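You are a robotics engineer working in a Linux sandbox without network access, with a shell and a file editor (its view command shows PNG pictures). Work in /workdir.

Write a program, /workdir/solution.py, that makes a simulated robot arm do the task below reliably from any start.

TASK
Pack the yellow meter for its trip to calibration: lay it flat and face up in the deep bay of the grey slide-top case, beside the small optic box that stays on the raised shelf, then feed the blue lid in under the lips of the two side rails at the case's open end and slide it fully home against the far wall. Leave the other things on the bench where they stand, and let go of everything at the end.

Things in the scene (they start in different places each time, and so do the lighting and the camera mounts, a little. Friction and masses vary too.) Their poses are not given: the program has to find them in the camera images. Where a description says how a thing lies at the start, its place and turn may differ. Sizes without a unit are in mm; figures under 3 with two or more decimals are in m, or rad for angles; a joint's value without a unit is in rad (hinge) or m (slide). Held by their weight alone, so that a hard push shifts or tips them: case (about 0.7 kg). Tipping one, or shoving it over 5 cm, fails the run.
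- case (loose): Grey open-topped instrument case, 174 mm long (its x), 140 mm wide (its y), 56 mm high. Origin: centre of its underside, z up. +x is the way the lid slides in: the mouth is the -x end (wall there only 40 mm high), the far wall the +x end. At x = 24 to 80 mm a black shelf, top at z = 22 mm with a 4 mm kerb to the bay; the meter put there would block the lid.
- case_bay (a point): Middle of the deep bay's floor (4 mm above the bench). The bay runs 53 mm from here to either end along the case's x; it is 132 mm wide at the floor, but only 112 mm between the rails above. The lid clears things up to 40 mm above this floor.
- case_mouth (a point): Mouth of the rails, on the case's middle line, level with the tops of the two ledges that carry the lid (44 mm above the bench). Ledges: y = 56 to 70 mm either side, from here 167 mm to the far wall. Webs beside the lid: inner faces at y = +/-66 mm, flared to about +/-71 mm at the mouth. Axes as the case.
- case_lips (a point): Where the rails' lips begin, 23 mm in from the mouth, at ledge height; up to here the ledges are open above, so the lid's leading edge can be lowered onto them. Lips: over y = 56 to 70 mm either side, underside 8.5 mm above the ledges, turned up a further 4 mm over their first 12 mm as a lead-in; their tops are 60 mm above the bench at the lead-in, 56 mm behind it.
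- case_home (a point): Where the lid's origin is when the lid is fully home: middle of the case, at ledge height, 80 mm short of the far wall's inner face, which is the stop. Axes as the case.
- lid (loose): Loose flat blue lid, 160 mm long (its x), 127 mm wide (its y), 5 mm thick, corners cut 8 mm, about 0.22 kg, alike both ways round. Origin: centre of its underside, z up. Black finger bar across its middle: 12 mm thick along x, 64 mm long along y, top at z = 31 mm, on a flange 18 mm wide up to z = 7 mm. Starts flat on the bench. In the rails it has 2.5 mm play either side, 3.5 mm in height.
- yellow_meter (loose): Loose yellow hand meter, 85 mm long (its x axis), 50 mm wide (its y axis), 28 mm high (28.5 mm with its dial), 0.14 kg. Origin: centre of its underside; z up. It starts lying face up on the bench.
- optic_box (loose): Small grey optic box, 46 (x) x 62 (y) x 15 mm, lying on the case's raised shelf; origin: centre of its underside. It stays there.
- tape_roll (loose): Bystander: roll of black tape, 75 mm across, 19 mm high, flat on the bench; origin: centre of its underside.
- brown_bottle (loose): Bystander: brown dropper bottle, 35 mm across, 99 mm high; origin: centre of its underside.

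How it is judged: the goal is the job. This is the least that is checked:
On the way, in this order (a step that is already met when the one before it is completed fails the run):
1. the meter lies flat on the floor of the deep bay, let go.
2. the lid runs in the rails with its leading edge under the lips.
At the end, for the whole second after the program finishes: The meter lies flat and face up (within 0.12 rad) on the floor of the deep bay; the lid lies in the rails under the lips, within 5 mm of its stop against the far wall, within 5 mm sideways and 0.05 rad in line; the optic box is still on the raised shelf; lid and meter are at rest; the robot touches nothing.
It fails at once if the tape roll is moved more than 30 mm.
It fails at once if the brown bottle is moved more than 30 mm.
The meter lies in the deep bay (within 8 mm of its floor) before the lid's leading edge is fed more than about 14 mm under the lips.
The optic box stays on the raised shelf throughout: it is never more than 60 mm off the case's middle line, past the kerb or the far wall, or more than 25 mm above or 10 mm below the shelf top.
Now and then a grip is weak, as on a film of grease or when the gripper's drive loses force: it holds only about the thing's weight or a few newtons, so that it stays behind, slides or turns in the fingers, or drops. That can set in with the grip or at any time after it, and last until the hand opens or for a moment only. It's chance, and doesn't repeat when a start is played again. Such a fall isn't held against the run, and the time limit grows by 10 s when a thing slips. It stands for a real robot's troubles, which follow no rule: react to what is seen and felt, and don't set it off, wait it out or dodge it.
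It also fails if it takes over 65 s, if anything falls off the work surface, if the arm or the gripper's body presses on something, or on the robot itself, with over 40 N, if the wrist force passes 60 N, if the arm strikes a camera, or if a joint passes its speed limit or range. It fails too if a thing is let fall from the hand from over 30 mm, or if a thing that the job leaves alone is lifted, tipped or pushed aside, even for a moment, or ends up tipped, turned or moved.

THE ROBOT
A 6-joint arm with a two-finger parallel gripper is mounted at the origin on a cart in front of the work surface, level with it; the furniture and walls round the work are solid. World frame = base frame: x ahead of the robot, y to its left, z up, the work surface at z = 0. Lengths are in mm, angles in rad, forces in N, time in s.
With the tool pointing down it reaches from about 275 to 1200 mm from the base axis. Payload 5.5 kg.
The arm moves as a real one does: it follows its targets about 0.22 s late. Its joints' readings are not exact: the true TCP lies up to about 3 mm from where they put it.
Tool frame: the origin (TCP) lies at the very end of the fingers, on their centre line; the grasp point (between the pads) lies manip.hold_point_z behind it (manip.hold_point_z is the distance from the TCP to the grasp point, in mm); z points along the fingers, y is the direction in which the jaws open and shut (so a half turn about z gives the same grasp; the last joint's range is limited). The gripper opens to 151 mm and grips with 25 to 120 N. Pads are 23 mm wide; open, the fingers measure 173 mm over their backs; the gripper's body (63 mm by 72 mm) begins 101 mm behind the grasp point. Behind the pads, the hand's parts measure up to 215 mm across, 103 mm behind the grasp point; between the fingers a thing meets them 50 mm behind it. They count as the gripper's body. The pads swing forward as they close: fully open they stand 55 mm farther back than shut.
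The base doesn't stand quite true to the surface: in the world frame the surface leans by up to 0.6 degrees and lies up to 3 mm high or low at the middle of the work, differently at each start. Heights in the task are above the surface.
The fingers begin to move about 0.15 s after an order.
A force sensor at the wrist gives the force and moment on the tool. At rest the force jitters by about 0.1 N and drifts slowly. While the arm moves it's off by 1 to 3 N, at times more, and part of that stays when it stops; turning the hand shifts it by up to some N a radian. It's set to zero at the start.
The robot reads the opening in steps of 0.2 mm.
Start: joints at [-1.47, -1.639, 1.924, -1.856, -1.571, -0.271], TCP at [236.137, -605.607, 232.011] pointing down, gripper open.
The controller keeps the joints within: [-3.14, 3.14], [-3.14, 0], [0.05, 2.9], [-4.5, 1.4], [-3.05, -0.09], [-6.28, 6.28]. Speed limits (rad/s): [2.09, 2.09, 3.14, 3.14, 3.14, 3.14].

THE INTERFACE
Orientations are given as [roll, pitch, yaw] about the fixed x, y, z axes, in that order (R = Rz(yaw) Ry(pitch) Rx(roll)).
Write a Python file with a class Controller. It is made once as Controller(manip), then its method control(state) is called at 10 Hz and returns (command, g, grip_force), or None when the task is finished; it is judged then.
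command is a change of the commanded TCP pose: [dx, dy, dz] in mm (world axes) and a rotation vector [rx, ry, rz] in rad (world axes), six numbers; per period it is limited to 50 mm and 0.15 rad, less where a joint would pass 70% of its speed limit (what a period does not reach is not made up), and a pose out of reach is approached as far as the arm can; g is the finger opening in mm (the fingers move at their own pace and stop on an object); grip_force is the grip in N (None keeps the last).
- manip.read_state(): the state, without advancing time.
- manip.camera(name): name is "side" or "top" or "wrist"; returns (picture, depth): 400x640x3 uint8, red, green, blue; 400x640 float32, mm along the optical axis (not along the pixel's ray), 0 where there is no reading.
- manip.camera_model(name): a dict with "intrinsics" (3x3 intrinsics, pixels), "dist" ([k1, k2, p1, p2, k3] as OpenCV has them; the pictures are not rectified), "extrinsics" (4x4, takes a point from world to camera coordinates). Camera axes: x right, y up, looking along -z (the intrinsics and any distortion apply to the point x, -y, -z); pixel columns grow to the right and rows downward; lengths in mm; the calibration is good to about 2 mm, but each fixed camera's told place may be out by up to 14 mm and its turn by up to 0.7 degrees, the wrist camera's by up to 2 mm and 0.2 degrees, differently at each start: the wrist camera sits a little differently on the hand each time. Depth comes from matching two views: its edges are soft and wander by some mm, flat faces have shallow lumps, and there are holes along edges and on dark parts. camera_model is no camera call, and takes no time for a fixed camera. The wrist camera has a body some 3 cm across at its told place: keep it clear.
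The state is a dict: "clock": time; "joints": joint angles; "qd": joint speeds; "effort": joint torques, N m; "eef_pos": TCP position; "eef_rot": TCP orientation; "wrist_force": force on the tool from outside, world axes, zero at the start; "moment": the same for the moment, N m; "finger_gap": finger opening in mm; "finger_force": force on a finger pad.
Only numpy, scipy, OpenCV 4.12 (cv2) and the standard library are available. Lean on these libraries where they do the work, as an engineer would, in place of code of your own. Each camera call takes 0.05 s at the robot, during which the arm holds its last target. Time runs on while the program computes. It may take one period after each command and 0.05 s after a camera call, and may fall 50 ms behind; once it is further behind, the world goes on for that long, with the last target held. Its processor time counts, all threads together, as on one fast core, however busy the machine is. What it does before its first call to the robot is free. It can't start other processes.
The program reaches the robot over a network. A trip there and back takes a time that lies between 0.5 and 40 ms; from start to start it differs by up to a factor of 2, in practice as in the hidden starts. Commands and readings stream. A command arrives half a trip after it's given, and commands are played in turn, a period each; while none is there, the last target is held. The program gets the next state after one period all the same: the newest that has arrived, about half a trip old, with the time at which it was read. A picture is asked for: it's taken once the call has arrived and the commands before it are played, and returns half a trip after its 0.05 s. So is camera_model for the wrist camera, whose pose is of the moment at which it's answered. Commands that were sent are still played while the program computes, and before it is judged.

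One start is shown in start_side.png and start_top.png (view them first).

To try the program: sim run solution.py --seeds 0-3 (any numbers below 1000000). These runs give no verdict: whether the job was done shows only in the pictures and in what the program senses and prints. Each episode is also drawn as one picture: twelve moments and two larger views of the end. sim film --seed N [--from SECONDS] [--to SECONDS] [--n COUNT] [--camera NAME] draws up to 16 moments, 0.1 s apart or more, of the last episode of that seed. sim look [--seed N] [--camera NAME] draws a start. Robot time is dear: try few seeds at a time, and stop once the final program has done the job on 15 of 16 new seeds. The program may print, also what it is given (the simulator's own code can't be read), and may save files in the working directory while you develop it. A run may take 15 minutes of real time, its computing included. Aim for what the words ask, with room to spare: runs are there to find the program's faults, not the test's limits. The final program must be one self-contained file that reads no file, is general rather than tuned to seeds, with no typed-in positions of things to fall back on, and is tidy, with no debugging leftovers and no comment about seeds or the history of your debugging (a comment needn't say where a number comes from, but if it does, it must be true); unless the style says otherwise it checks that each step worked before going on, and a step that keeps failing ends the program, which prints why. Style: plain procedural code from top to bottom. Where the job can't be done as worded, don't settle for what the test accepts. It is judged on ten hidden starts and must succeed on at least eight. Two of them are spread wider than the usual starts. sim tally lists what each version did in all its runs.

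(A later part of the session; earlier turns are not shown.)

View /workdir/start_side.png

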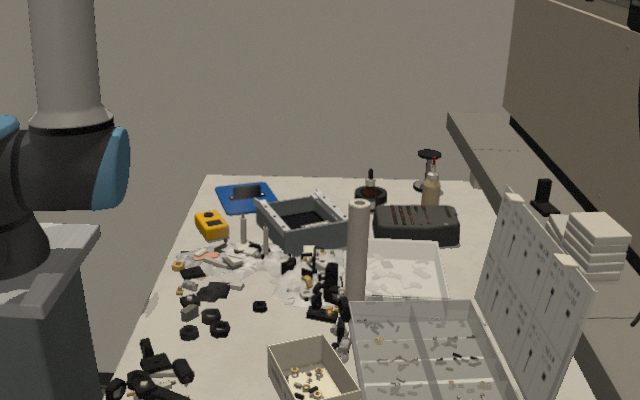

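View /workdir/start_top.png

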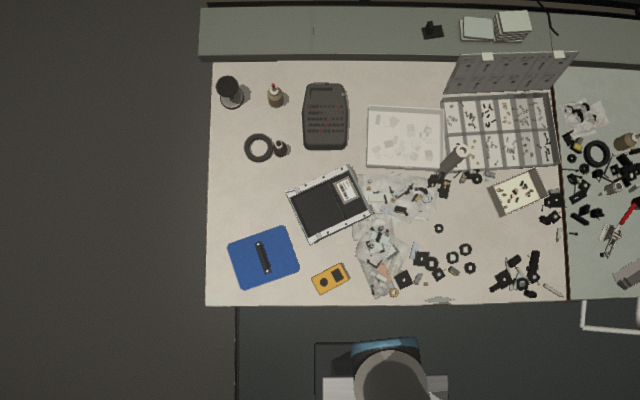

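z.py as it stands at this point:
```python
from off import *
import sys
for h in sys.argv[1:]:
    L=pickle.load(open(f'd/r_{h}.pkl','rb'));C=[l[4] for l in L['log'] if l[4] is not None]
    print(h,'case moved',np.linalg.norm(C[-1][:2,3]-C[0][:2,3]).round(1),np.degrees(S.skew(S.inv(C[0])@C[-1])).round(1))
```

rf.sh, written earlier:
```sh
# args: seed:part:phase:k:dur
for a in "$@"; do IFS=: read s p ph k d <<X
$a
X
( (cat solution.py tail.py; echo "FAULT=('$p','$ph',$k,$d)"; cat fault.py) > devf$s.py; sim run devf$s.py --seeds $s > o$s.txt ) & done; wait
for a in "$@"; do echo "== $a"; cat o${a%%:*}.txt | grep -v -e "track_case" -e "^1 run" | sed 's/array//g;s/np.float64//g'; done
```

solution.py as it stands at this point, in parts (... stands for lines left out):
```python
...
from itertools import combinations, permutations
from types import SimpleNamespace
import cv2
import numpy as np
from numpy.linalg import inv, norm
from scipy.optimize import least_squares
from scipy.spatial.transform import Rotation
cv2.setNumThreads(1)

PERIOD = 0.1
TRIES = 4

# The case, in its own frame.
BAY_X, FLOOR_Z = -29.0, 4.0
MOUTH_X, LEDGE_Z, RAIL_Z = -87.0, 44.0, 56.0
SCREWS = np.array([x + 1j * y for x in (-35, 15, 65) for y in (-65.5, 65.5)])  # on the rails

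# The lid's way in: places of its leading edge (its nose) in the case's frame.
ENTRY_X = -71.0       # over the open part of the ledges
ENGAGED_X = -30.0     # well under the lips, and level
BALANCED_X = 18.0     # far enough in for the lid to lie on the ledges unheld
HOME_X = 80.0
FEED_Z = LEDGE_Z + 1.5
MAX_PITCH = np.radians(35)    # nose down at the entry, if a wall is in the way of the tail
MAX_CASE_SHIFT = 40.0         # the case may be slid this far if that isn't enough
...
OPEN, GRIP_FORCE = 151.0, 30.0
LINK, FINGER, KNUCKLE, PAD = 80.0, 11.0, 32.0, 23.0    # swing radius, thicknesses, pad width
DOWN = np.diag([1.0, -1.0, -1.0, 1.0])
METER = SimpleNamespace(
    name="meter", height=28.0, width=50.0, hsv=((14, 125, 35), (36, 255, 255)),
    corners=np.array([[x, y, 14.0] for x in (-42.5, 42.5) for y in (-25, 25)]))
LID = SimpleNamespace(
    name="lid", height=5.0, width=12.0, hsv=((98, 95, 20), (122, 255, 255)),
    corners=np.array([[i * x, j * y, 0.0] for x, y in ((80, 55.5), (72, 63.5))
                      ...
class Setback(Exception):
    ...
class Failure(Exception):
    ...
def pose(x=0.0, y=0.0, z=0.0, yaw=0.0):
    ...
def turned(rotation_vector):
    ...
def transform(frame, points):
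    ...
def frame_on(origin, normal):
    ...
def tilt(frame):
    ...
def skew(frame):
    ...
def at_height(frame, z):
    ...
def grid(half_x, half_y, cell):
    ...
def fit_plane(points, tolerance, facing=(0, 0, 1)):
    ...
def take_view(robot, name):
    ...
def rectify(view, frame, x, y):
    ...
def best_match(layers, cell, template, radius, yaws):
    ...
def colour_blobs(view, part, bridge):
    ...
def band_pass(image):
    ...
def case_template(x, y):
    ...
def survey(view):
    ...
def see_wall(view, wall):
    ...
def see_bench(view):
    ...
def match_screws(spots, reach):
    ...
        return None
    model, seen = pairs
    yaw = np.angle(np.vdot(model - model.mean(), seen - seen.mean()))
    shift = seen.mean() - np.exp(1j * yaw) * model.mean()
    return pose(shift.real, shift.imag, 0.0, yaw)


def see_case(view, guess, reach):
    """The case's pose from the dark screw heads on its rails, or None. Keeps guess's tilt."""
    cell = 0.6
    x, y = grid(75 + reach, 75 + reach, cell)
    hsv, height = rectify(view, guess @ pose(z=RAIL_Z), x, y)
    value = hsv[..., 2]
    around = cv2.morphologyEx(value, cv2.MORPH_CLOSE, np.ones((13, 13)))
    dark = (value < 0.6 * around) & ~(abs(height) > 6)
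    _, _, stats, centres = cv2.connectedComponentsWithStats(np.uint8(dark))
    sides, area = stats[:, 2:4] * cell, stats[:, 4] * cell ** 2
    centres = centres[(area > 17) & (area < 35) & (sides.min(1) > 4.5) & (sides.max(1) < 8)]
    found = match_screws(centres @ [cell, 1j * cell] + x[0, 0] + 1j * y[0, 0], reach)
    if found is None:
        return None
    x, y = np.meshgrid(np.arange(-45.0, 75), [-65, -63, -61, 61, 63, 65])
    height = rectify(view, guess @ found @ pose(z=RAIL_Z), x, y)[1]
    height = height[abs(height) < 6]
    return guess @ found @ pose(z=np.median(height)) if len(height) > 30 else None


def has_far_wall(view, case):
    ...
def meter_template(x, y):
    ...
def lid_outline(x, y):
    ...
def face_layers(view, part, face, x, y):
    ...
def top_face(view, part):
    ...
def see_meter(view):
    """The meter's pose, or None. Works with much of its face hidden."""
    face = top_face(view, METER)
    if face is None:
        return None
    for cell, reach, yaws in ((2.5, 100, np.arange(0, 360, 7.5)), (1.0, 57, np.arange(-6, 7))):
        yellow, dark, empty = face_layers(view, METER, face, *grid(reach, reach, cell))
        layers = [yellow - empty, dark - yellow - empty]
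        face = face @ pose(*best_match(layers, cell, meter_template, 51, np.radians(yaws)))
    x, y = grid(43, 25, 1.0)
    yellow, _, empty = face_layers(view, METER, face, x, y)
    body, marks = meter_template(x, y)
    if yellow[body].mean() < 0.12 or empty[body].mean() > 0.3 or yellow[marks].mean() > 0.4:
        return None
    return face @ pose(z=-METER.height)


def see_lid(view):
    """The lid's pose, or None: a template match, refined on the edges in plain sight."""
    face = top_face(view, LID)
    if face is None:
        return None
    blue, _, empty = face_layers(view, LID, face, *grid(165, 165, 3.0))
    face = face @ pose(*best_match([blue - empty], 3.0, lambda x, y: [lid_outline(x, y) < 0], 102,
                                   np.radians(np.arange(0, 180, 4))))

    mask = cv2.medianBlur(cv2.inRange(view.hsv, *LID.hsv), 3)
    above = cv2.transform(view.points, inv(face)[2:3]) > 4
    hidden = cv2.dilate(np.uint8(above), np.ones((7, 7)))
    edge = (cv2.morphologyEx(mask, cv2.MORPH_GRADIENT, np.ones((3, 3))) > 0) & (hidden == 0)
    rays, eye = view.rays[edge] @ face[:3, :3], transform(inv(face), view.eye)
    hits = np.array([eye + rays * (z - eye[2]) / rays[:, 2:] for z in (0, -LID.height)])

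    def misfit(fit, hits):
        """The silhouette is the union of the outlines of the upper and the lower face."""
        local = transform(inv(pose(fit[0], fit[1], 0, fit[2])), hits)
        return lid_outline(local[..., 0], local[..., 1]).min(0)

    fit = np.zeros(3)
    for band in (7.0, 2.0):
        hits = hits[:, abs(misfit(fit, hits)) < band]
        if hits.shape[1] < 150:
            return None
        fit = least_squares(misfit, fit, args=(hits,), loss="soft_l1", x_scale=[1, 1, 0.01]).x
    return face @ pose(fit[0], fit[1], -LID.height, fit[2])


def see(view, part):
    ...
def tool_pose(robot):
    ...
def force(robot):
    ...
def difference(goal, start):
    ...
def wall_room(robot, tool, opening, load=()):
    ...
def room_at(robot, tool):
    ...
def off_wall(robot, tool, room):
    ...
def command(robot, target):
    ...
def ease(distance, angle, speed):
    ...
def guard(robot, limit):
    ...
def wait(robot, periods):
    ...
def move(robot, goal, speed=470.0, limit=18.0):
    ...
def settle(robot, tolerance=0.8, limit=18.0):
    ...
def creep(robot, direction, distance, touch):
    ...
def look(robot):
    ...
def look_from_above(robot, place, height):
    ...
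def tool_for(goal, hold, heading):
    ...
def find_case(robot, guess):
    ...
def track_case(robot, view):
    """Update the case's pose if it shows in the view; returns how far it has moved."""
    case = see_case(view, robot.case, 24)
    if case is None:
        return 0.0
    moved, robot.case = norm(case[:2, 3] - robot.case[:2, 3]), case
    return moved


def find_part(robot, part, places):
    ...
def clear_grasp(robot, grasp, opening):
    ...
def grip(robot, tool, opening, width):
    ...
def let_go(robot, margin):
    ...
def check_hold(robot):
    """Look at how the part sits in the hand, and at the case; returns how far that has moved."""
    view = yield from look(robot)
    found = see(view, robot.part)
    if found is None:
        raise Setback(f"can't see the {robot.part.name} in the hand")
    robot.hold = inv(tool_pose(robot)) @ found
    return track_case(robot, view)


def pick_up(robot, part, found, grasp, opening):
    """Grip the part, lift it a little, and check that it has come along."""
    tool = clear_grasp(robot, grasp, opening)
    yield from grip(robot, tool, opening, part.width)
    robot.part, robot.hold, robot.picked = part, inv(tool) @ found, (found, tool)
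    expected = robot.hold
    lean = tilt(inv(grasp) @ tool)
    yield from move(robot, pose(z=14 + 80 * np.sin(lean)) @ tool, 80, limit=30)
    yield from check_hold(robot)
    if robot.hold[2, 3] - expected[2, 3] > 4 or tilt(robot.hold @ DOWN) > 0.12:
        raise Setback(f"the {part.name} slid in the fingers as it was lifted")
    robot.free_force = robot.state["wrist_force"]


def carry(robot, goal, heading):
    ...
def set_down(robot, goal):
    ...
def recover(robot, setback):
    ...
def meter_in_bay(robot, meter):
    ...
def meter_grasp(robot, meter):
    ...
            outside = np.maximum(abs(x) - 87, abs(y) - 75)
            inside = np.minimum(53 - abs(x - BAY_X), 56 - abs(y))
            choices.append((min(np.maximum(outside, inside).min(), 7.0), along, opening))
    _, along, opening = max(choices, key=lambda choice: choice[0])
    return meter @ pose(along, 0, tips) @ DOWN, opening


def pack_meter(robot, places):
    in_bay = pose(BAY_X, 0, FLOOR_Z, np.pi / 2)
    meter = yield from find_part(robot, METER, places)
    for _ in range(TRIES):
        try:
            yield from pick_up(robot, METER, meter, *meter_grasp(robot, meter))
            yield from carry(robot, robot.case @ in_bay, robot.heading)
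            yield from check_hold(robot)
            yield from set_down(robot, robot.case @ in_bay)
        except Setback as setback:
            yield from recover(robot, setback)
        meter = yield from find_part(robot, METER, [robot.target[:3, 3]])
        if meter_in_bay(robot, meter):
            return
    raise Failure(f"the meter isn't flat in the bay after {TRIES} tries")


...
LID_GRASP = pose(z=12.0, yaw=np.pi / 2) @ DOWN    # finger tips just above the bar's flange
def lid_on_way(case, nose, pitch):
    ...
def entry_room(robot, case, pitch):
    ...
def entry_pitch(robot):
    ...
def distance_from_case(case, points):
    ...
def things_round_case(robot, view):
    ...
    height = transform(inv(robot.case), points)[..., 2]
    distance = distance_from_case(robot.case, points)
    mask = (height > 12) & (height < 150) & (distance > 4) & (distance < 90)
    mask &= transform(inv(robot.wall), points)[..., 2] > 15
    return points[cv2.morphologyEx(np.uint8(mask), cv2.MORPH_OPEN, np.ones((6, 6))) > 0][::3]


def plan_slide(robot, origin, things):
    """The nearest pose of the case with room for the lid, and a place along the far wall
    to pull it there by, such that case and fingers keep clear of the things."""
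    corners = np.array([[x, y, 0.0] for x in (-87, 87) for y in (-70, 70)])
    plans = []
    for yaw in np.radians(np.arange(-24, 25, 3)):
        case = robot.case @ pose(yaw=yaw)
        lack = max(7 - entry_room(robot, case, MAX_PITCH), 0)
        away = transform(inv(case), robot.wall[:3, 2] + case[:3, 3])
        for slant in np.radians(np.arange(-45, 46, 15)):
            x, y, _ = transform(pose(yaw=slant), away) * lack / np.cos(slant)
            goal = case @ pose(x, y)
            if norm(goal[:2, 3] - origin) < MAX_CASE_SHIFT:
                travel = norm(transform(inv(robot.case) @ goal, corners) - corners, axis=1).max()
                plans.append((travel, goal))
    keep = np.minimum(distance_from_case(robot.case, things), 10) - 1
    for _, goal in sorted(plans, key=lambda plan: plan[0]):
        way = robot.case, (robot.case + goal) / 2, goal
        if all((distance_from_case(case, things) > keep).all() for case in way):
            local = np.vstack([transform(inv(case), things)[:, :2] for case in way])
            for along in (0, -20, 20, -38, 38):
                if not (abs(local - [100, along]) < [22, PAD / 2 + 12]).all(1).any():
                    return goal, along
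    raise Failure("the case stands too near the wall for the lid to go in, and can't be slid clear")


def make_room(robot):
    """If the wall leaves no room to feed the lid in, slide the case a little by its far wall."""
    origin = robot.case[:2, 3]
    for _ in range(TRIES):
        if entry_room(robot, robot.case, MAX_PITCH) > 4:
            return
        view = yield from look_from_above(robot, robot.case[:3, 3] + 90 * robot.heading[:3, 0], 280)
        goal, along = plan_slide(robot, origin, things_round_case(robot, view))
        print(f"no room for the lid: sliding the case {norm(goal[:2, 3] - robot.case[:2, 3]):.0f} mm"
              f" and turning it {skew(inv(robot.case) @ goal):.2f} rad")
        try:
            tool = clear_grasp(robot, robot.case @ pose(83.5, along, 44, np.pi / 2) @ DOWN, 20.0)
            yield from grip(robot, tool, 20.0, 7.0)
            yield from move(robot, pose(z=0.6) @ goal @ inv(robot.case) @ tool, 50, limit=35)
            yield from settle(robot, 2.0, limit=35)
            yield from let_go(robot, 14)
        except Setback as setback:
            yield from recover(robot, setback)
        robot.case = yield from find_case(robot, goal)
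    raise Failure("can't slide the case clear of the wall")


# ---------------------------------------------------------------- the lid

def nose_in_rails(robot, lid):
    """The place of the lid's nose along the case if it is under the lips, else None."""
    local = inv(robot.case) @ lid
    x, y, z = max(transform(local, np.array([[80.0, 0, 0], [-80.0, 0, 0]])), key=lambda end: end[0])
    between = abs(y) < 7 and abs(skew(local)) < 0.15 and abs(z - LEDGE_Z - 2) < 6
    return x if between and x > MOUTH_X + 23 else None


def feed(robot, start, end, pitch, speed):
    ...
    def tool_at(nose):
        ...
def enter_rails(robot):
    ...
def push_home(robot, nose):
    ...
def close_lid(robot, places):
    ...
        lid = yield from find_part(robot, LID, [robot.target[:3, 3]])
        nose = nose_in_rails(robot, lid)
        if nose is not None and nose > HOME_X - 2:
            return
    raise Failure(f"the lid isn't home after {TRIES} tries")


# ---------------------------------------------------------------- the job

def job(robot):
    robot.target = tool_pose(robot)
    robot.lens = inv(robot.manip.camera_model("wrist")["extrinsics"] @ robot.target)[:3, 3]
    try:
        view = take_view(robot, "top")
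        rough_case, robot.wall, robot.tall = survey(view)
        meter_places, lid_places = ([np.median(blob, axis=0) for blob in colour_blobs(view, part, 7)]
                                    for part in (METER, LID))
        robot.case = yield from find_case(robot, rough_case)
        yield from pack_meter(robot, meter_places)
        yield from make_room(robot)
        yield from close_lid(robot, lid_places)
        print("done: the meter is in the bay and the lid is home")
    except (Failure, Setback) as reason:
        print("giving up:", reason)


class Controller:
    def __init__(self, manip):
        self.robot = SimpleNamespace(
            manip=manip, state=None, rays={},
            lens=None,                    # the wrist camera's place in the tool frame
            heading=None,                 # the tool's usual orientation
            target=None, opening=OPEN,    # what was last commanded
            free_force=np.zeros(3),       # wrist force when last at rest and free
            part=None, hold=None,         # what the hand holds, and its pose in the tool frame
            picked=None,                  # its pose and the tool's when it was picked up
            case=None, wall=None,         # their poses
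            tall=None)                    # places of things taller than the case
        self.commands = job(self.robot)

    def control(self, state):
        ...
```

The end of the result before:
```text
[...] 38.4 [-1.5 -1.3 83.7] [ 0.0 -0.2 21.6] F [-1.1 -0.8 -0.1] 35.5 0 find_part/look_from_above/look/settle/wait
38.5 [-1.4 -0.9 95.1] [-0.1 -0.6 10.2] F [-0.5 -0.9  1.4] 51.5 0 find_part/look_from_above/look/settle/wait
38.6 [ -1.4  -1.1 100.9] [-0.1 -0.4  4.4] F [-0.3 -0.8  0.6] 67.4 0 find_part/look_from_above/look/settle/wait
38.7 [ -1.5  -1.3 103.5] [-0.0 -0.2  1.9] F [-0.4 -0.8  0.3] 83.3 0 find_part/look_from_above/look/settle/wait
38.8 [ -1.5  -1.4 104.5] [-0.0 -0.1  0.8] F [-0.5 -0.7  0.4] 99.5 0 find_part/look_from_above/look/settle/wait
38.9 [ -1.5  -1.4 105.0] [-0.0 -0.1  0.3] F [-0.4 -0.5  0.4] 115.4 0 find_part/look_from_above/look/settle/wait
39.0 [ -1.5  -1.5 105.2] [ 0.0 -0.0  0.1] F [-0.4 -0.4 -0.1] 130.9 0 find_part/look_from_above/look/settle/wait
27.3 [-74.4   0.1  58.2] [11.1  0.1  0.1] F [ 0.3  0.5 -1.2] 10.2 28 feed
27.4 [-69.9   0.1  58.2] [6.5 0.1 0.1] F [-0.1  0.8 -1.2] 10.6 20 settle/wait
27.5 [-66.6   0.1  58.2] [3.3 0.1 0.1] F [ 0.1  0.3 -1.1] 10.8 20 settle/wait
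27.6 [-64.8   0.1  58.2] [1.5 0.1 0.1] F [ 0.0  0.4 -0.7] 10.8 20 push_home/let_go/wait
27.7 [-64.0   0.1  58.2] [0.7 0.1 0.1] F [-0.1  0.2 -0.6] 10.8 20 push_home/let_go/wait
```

```bash
cd /workdir; cat > ed.py <<'E'
s=open('solution.py').read()
def rep(a,b):
    global s
    assert s.count(a)==1,(s.count(a),a); s=s.replace(a,b)
rep("layers = [yellow - empty, dark - yellow - empty]","layers = [cv2.GaussianBlur(layer, (0, 0), 2 / cell)\n                  for layer in (yellow - empty, dark - yellow - empty)]")
rep('''def see_case(view, guess, reach):
    """The case's pose from the dark screw heads on its rails, or None. Keeps guess's tilt."""
''','''def nearest_screws(spots):
    """Shift that lays the screw pattern on the few spots that lie along its rails."""
    offsets = (spots[:, None] - SCREWS).ravel()
    offsets = offsets[(abs(offsets.real) < 24) & (abs(offsets.imag) < 4)]
    return pose(np.median(offsets.real), np.median(offsets.imag)) if len(offsets) else None


def see_case(view, guess, reach):
    """The case's pose from the dark screw heads on its rails, or None. Keeps guess's tilt.
    If guess is close (reach under half the screws' spacing), any one screw will do."""
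''')
rep('''    found = match_screws(centres @ [cell, 1j * cell] + x[0, 0] + 1j * y[0, 0], reach)
''','''    spots = centres @ [cell, 1j * cell] + x[0, 0] + 1j * y[0, 0]
    found = match_screws(spots, reach)
    if found is None and reach < 25:
        found = nearest_screws(spots)
''')
rep('''    moved, robot.case = norm(case[:2, 3] - robot.case[:2, 3]), case
''','''    moved, robot.case = norm(case[:2, 3] - robot.case[:2, 3]), case
    if norm(case[:2, 3] - robot.case_start) > MAX_CASE_SHIFT + 7:
        raise Failure("the case has been pushed as far as it may go")
''')
rep("def plan_slide(robot, origin, things)","def plan_slide(robot, things)")
rep("goal[:2, 3] - origin","goal[:2, 3] - robot.case_start")
rep("    origin = robot.case[:2, 3]\n","")
rep("plan_slide(robot, origin, things_round","plan_slide(robot, things_round")
rep('''rough_case)
''','''rough_case)
        robot.case_start = robot.case[:2, 3]
''')
rep('''# their poses
''','''# their poses
            case_start=None,              # where the case stood at first
''')
rep('''def pack_meter(robot, places):
    in_bay = pose(BAY_X, 0, FLOOR_Z, np.pi / 2)
''','''def lay_in_bay(robot):
    """Carry the held meter over the bay and set it down, looking again if it bumps."""
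    in_bay = pose(BAY_X, 0, FLOOR_Z, np.pi / 2)
    for _ in range(2):
        yield from carry(robot, robot.case @ in_bay, robot.heading)
        yield from check_hold(robot)
        try:
            return (yield from set_down(robot, robot.case @ in_bay))
        except Setback as setback:
            if robot.part is None:
                raise
            print("setback:", setback)
    raise Setback("the meter won't go into the bay as it is held")


def pack_meter(robot, places):
''')
rep('''            yield from carry(robot, robot.case @ in_bay, robot.heading)
            yield from check_hold(robot)
            yield from set_down(robot, robot.case @ in_bay)
''','''            yield from lay_in_bay(robot)
''')
rep(s[s.index("def nose_in_rails"):s.index("# ---------------------------------------------------------------- the job")],'''def lid_nose(robot, lid):
    """The place of the lid's nose along the case, and whether it is under the lips."""
    local = inv(robot.case) @ lid
    x, y, z = max(transform(local, np.array([[80.0, 0, 0], [-80.0, 0, 0]])), key=lambda end: end[0])
    return x, x > LIPS_X and abs(y) < 7 and abs(z - LEDGE_Z - 2) < 6 and abs(skew(local)) < 0.15


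def feed(robot, start, end, pitch):
    """Move the held lid's nose from start to end, giving way sideways and in height.
    On the way in, it stops short if the lid drags."""
    def tool_at(nose):
        return tool_for(lid_on_way(robot.case, nose, pitch), robot.hold, robot.target)

    axes = robot.case[:3, :3]
    give = np.zeros(3)
    yield from move(robot, tool_at(start), 40, limit=30)
    for share in ease(abs(end - start), 3 * pitch * (min(start, end) < ENGAGED_X - 5), 55):
        push = force(robot) @ axes
        if end > start and push[0] < -2.5:
            yield from command(robot, tool_pose(robot))
            return
        excess = push - np.clip(push, -2.0, 2.0)
        give[1:] += np.clip(0.06 * excess[1:], -0.4, 0.4)
        yield from command(robot, pose(*axes @ give) @ tool_at(start + share * (end - start)))
        yield from guard(robot, 20.0)


def lower_to_mouth(robot, pitch):
    """Carry the held lid to the case and bring its nose down to the ledges."""
    yield from carry(robot, lid_on_way(robot.case, ENTRY_X, pitch), robot.heading)
    yield from check_hold(robot)
    robot.free_force = robot.state["wrist_force"]
    entry = tool_for(lid_on_way(robot.case, ENTRY_X, pitch), robot.hold, robot.heading)
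    yield from move(robot, pose(z=20) @ entry, 200)
    yield from move(robot, entry, 50, limit=10)
    yield from settle(robot, limit=10)


def feed_in(robot, nose, pitch):
    """Feed the held lid in until the ledges can carry it, looking at lid and case at each stop."""
    picked = robot.picked
    for _ in range(5):
        hold = robot.hold
        robot.picked = None    # from here on the lid is let go where it is, not taken back
        yield from feed(robot, nose, ENGAGED_X if nose < ENGAGED_X - 5 else BALANCED_X, pitch)
        moved = yield from check_hold(robot)
        nose, engaged = lid_nose(robot, tool_pose(robot) @ robot.hold)
        if engaged and nose > BALANCED_X - 5:
            return nose
        slip = inv(hold) @ robot.hold
        if engaged and norm(slip[:3, 3]) + 50 * tilt(slip) > 4:
            raise Setback("the lid has sagged in the fingers")
        if moved > 4 or not engaged and nose > LIPS_X:
            yield from feed(robot, nose, ENTRY_X, pitch)
            robot.picked = picked
            raise Setback("the lid catches on the case")
        along = robot.case[:3, 0]    # nothing has shifted, so any drag felt is the sensor's
        robot.free_force = robot.free_force + along * (force(robot) @ along)
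    raise Setback("the lid keeps dragging in the rails")


def push_home(robot, nose):
    """With the fingers loose round the bar, push the lid along the ledges to the far wall."""
    along = robot.case[:3, 0]
    yield from let_go(robot, 6)
    robot.free_force = robot.state["wrist_force"]
    yield from move(robot, pose(*along * (HOME_X - nose)) @ robot.target, 80, limit=7)
    yield from settle(robot, 1.5, limit=12)
    yield from creep(robot, along, 6.0, 2.0)
    yield from move(robot, pose(*along * -2) @ robot.target, 40, limit=35)
    yield from let_go(robot, 16)


def close_lid(robot, places):
    lid = yield from find_part(robot, LID, places)
    nose, engaged = lid_nose(robot, lid)
    for _ in range(TRIES):
        pitch = entry_pitch(robot)
        try:
            if engaged:
                yield from grip(robot, clear_grasp(robot, lid @ LID_GRASP, 32.0), 32.0, LID.width)
                robot.part, robot.hold, robot.picked = LID, inv(LID_GRASP), None
                yield from check_hold(robot)
            else:
                yield from pick_up(robot, LID, lid, lid @ LID_GRASP, 32.0)
                yield from lower_to_mouth(robot, pitch)
                nose = ENTRY_X
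            if nose < BALANCED_X:
                nose = yield from feed_in(robot, nose, pitch)
            yield from push_home(robot, nose)
        except Setback as setback:
            yield from recover(robot, setback)
        lid = yield from find_part(robot, LID, [robot.target[:3, 3]])
        nose, engaged = lid_nose(robot, lid)
        if engaged and nose > HOME_X - 2:
            return
    raise Failure(f"the lid isn't home after {TRIES} tries")


''')
rep("MOUTH_X, LEDGE_Z, RAIL_Z = -87.0,","LIPS_X, LEDGE_Z, RAIL_Z = -64.0,")
rep('''    return face @ pose(fit[0], fit[1], -LID.height, fit[2])''','''    return face @ pose(fit[0], fit[1], -LID.height, fit[2])''')
rep('''    robot.hold = inv(tool_pose(robot)) @ found
''','''    holds = [inv(tool_pose(robot)) @ found @ pose(yaw=yaw) for yaw in (0, np.pi)]
    robot.hold = max(holds, key=lambda hold: hold[:3, 0] @ robot.hold[:3, 0])
''')
open('solution.py','w').write(s)
E
python3 ed.py; bash rf.sh 21:meter:carry:9:3 18:meter:carry:15:3 23:lid:feed_in/feed:9:4 17:lid:feed_in/feed:4:4
```

```text
== 21:meter:carry:9:3
seed 21: ran (38.5 s, 1.27 s of it while the program computed)
  peaks (forces smoothed over 0.04 s; joint_speed as a share of its limit): {'wrist_N': 17.38, 'joint_speed': 0.45}
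  printed:
      5.2 see ('meter', ([ -59.2, -171.4,    0. ,   -0.1,    0.4,   67.8]), None)
      8.4 see ('meter', ([ -60.4, -170.6,   12.8,    0.1,    0.3,   63.8]), ([0.3, 0.4, 3.7, 0.2, 0.1, 4. ]))
      FAULT 9.3 [ -56.  -144.4   77.4]
    setback: the meter slipped out of the fingers
      11.2 see ('meter', ([-29.1, -66.5,  55.6,   0. ,  -0.3,  90.3]), None)
      12.2 see ('meter', ([-28. , -66. ,  55.7,  -0.2,   0.2,  90.3]), None)
      15.2 see ('meter', ([-26.3, -66.4,  68.9,   0.1,  -0.3,  90.3]), ([20.5,  0.9,  3.5,  0.2,  0.5, -0. ]))
      16.4 see ('meter', ([-29.2,  -1.3,  76.3,  -0. ,  -0. ,  90.3]), ([20.4,  0.8,  3.6,  0.2,  0.5, -0.3]))
      20.4 see ('meter', ([-29.3,   0.6,   3.9,  -0.1,   0.2,  90.3]), None)
      21.7 see ('lid', ([-200.8,  -59.8,   -0.8,    0.1,    0.1,  111.4]), None)
      21.7 entry_pitch (0, (77.1), (77.1))
      25.7 see ('lid', ([-199.7,  -60. ,   12.6,    0.1,    0.1,  111.5]), ([ -0.2,   1.5,  12.6,   0. ,  -0. , -90. ]))
      28.0 see ('lid', ([-151.1,   -0.8,   76.5,    0. ,    0. ,  180. ]), ([ -0.3,   1.5,  12.6,   0. ,  -0. , -90.1]))
      30.8 see ('lid', ([-110.2,   -0.2,   45.4,    0.1,   -0. ,  180. ]), ([ -0.3,   1.6,  12.5,   0.1,   0. , -90.1]))
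      32.8 see ('lid', ([-62.1,  -0.3,  45.3,  -0. ,  -0. , 179.9]), ([ -0.4,   1.7,  12.6,   0.1,   0. , -90. ]))
      37.1 see ('lid', ([   0.1,   -0.2,   44.1,    0.1,   -0. , -179.9]), None)
    done: the meter is in the bay and the lid is home
    log cd9a79
seed 21 drawn, picture: /workdir/pics/film_53_21.png
== 18:meter:carry:15:3
seed 18: ran (32.08 s, 1.02 s of it while the program computed)
  peaks (forces smoothed over 0.04 s; joint_speed as a share of its limit): {'wrist_N': 15.13, 'joint_speed': 0.46}
  printed:
      5.0 see ('meter', ([  -9.4, -155.1,   -0. ,   -0. ,    0.5,   98.1]), None)
      8.1 see ('meter', ([ -10.7, -153.6,   12.7,   -0.1,    0.1,   98.1]), ([ 0.8,  0.8,  4. , -0.1,  0.4, -0. ]))
      10.1 see ('meter', ([-28.9,   0. ,  76.1,  -0. ,   0.1,  90.6]), ([ 0.7,  1.2,  3.9, -0.1,  0.3, -0.6]))
      14.0 see ('meter', ([-28.9,   0.4,   4.1,  -0.5,  -0. ,  90.6]), None)
      15.2 see ('lid', ([-143. , -100.2,   -0.5,    0. ,    0.2,  113.2]), None)
      15.2 entry_pitch (0, (81.3), (81.3))
      19.2 see ('lid', ([-143.7, -100.8,   12.5,    0.1,    0.1,  113.2]), ([ -1.2,   1.5,  12.9,   0.1,   0.1, -89.9]))
      21.6 see ('lid', ([-151.1,   -0.3,   75.7,    0.5,    0. , -180. ]), ([ -1.4,   1.6,  13. ,   0.6,   0.1, -90. ]))
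      24.4 see ('lid', ([-110.2,   -0.2,   45.2,   -0. ,   -0. , -180. ]), ([ -1.3,   1.7,  13. ,   0.6,   0.1, -90. ]))
      26.3 see ('lid', ([ -62.1,   -0.3,   45.3,    0.1,    0. , -180. ]), ([ -1.4,   1.8,  12.9,   0.6,   0.1, -90. ]))
      30.7 see ('lid', ([   0.5,   -0.4,   44.6,    0.1,    0. , -179.8]), None)
    done: the meter is in the bay and the lid is home
    log 796d97
seed 18 drawn, picture: /workdir/pics/film_51_18.png
== 23:lid:feed_in/feed:9:4
seed 23: ran (40.28 s, 1.16 s of it while the program computed)
  peaks (forces smoothed over 0.04 s; joint_speed as a share of its limit): {'wrist_N': 16.68, 'joint_speed': 0.48}
  printed:
      5.0 see ('meter', ([  -5.1, -171.6,   -0.2,    0.5,   -0.2,  179.6]), None)
      9.3 see ('meter', ([  -7.7, -171.7,   12.6,   -0. ,   -0.4,  179.6]), ([ -0.5,   0.6,   3.8,  -0.5,   0.2, 180. ]))
      12.1 see ('meter', ([-28.7,  -0.2,  76.2,   0.2,  -0. , -90.4]), ([  -0.3,    0.7,    3.8,   -0.4,    0.3, -179.7]))
      16.0 see ('meter', ([-28.3,  -0.1,   4. ,   0.2,  -0.3, -90.4]), None)
      17.3 see ('lid', ([-157.9,  -93.6,   -0.6,    0.1,    0.1,  101.2]), None)
      17.3 entry_pitch (0, (70.2), (70.2))
      21.4 see ('lid', ([-158.8,  -94.2,   12.7,    0.3,    0. ,  101.2]), ([ -1.2,   1.6,  12.9,   0.2,   0.1, -90. ]))
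      24.1 see ('lid', ([-150.9,   -0.4,   76.6,   -0. ,   -0. ,  180. ]), ([ -1.2,   1.6,  12.9,   0.2,   0.1, -90. ]))
      FAULT 26.0 [-138.3    0.9   58.2]
      26.9 see ('lid', ([-119.6,    0.1,   39.9,    0.1,    5.7,  179.9]), ([ -1.4,   4.3,  18.7,   0.4,  -5.6, -90. ]))
    setback: the lid has sagged in the fingers
      28.6 see ('lid', ([-125.3,   -0.2,   39.8,    0.1,    6.2,  179.9]), None)
      28.6 entry_pitch (0, (75.7), (75.7))
      31.3 see ('lid', ([-123.8,    0.1,   39.2,    0.1,    6.3,  179.8]), ([ -0.1,   1.7,  12.8,   0. ,  -0.1, -89.9]))
      32.6 see ('lid', ([-110.2,   -0.2,   45.1,    0.1,   -0.1, -179.9]), ([ -0.1,   1.7,  12.7,   0.1,   0. , -90. ]))
      34.5 see ('lid', ([-62.1,  -0.3,  44.7,   0. ,  -0. , 180. ]), ([ -0.1,   1.8,  12.7,   0. ,   0. , -89.9]))
      38.9 see ('lid', ([   0.2,   -0.5,   44.4,    0.1,   -0. , -179.8]), None)
    done: the meter is in the bay and the lid is home
    log ecc624
seed 23 drawn, picture: /workdir/pics/film_54_23.png
== 17:lid:feed_in/feed:4:4
seed 17: ran (42.55 s, 1.14 s of it while the program computed)
  peaks (forces smoothed over 0.04 s; joint_speed as a share of its limit): {'wrist_N': 13.38, 'joint_speed': 0.48}
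  printed:
      5.1 see ('meter', ([ -43.7, -192.1,    0.1,   -0.2,    0. ,   -7.6]), None)
      9.2 see ('meter', ([ -45.9, -191.3,   12.7,    0.1,   -0.2,   -7.6]), ([   2.1,    0.6,    4. ,    0.4,    0.2, -180. ]))
      11.8 see ('meter', ([-29.1,  -0.3,  75.9,   0.1,  -0.1, -90.1]), ([   1.9,    1.3,    4. ,    0.4,    0.3, -179.8]))
      15.8 see ('meter', ([-29.3,   1.1,   4. ,  -0.2,  -0.3, -90.1]), None)
      17.3 see ('lid', ([-237.9,  -45.5,   -0.9,   -0. ,    0.1,  119.7]), None)
      17.3 entry_pitch (0, (99.2), (99.2))
      21.1 see ('lid', ([-237.3,  -46.5,   11.9,    0.2,    0. ,  119.6]), ([  0.3,   1. ,  12.9,   0.2,   0.1, -89.9]))
      23.3 see ('lid', ([-151.3,   -0.3,   75.2,   -0. ,    0. ,  179.9]), ([  0.2,   1.1,  12.9,   0.2,   0.1, -89.9]))
      FAULT 24.8 [-151.8   -0.5   58.2]
    setback: the lid slipped out of the fingers
      27.2 see ('lid', ([-137.3,    0.4,   26.3,    0.1,   19.1,  179.8]), None)
      27.2 entry_pitch (0, (99.9), (99.9))
      30.8 see ('lid', ([-139. ,   -0.5,   49.8,   -0.1,   10.7,  179.8]), ([ -0.7,   1.6,  18.5,  -0.2,  -0.9, -89.9]))
      32.0 see ('lid', ([-151.2,   -0.2,   75.2,   -0. ,    0. , -180. ]), ([ -0.7,   1.6,  18.5,  -0.2,  -0.9, -90. ]))
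      34.9 see ('lid', ([-110.2,   -0.3,   45.2,    0. ,    0. ,  179.9]), ([ -0.7,   1.7,  18.6,  -0.3,  -0.9, -89.9]))
      36.8 see ('lid', ([ -62.2,   -0.2,   45.3,    0.1,   -0. , -179.9]), ([ -0.7,   1.8,  18.5,  -0.2,  -0.9, -90. ]))
      41.2 see ('lid', ([   0.8,    0. ,   44.4,    0.1,   -0. , -179.9]), None)
    done: the meter is in the bay and the lid is home
    log f61337
seed 17 drawn, picture: /workdir/pics/film_52_17.png
```

```bash
cd /workdir; python3 z.py f61337 ecc624 cd9a79; cat > ed.py <<'E'
s=open('solution.py').read()
def rep(a,b):
    global s
    assert s.count(a)==1,(s.count(a),a); s=s.replace(a,b)
rep('''    yield from move(robot, pose(z=14 + 80 * np.sin(lean)) @ tool, 80, limit=30)
''','''    lifted = pose(*found[:3, 2] * 14) @ pose(z=80 * np.sin(lean)) @ tool
    yield from move(robot, off_wall(robot, lifted, 4), 80, limit=30)
''')
open('solution.py','w').write(s)
s=open('fault.py').read()
s=s.replace("        return r\n","        if part=='meter' and s.commands.gi_yieldfrom is not None and s.commands.gi_yieldfrom.gi_code.co_name=='close_lid': print('meter ok'); return None\n        return r\n")
open('fault.py','w').write(s)
E
python3 ed.py; bash rf.sh 21:meter:carry:8:3 18:meter:carry:10:3 3:meter:carry:11:3 10:meter:carry:15:3
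```

```text
f61337 case moved 2.9 0.1
ecc624 case moved 6.1 0.0
cd9a79 case moved 1.1 -0.0
== 21:meter:carry:8:3
seed 21: ran (22.52 s, 0.88 s of it while the program computed)
  peaks (forces smoothed over 0.04 s; joint_speed as a share of its limit): {'wrist_N': 11.57, 'joint_speed': 0.45}
  printed:
      5.2 see ('meter', ([ -59.2, -171.5,    0.3,    0.1,    0.6,   67.8]), None)
      8.4 see ('meter', ([ -60.3, -170.7,   12.9,    0. ,    0.3,   63.8]), ([0.3, 0.5, 3.7, 0. , 0.3, 4. ]))
      FAULT 9.2 [ -58.9 -160.2   74.9]
    setback: the meter slipped out of the fingers
      11.1 see ('meter', ([ -48.9, -121.9,   -0.2,   -0.2,    0.2,   67.8]), None)
      12.2 see ('meter', ([ -47.4, -121.7,   -0.2,   -0.2,    0.6,   67.8]), None)
      15.5 see ('meter', ([ -45.4, -122. ,   13.2,    0.1,    0.3,   67.8]), ([ 0.6,  1. ,  3.6,  0.3,  0.3, -0. ]))
      17.3 see ('meter', ([-29. ,  -1.9,  76.3,   0. ,   0.1,  90.3]), ([-0.2,  1.1,  3.6,  0.3,  0.3, -0.3]))
      21.1 see ('meter', ([-29.1,   0.7,   4. ,  -0.1,   0.6,  90.5]), None)
    meter ok
seed 21 drawn, picture: /workdir/pics/film_57_21.png
== 18:meter:carry:10:3
seed 18: ran (12.4 s, 0.56 s of it while the program computed)
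  peaks (forces smoothed over 0.04 s; joint_speed as a share of its limit): {'wrist_N': 8.49, 'joint_speed': 0.46}
  printed:
      5.0 see ('meter', ([  -9.6, -155. ,   -0.2,   -0.3,    0.3,   98.1]), None)
      8.2 see ('meter', ([ -10.8, -154.2,   10.5,   -0.5,    0.1,   98.1]), ([ 0. ,  1. ,  6.1, -0.2,  0.2, -0. ]))
      FAULT 9.1 [ -17.2 -109.    82.9]
    setback: the meter slipped out of the fingers
      11.0 see ('meter', ([-35. ,  -6.9,   3.9,  -0.3,   0.2,  90.6]), None)
    meter ok
seed 18 drawn, picture: /workdir/pics/film_55_18.png
== 3:meter:carry:11:3
seed 3: ran (12.55 s, 0.56 s of it while the program computed)
  peaks (forces smoothed over 0.04 s; joint_speed as a share of its limit): {'wrist_N': 7.59, 'joint_speed': 0.46}
  printed:
      4.9 see ('meter', ([  23.5, -149. ,    0.2,   -0.1,   -0.1,  -73.8]), None)
      8.1 see ('meter', ([  22.9, -148.9,   13.3,   -0.1,   -0.2,  -73.8]), ([  0.5,   1.3,   2.7,  -0. ,   0.1, 180. ]))
      FAULT 9.2 [ -1.3 -81.5  80.2]
    setback: the meter slipped out of the fingers
      11.2 see ('meter', ([-37.9,  12.6,   2.3,  -0.7,  -0.2, -73.8]), None)
    meter ok
seed 3 drawn, picture: /workdir/pics/film_56_3.png
== 10:meter:carry:15:3
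seed 10: ran (16.29 s, 0.73 s of it while the program computed)
  peaks (forces smoothed over 0.04 s; joint_speed as a share of its limit): {'wrist_N': 6.3, 'joint_speed': 0.47}
  printed:
      5.2 see ('meter', ([  82.6, -141.1,    0.3,    0.3,   -0. , -170. ]), None)
      9.3 see ('meter', ([  80.2, -141.6,   12.9,   -0.2,   -0.1, -170.9]), ([  -0.8,   -0.4,    3.2,   -0.5,    0.1, -179. ]))
      FAULT 10.8 [ 24.3 -69.   79.8]
    setback: the meter slipped out of the fingers
      12.7 see ('meter', None, None)
      13.7 see ('meter', None, None)
      14.9 see ('meter', None, None)
    giving up: can't find the meter lying face up
    log f733b8
seed 10 drawn, picture: /workdir/pics/film_58_10.png
```

View /workdir/pics/film_58_10.png

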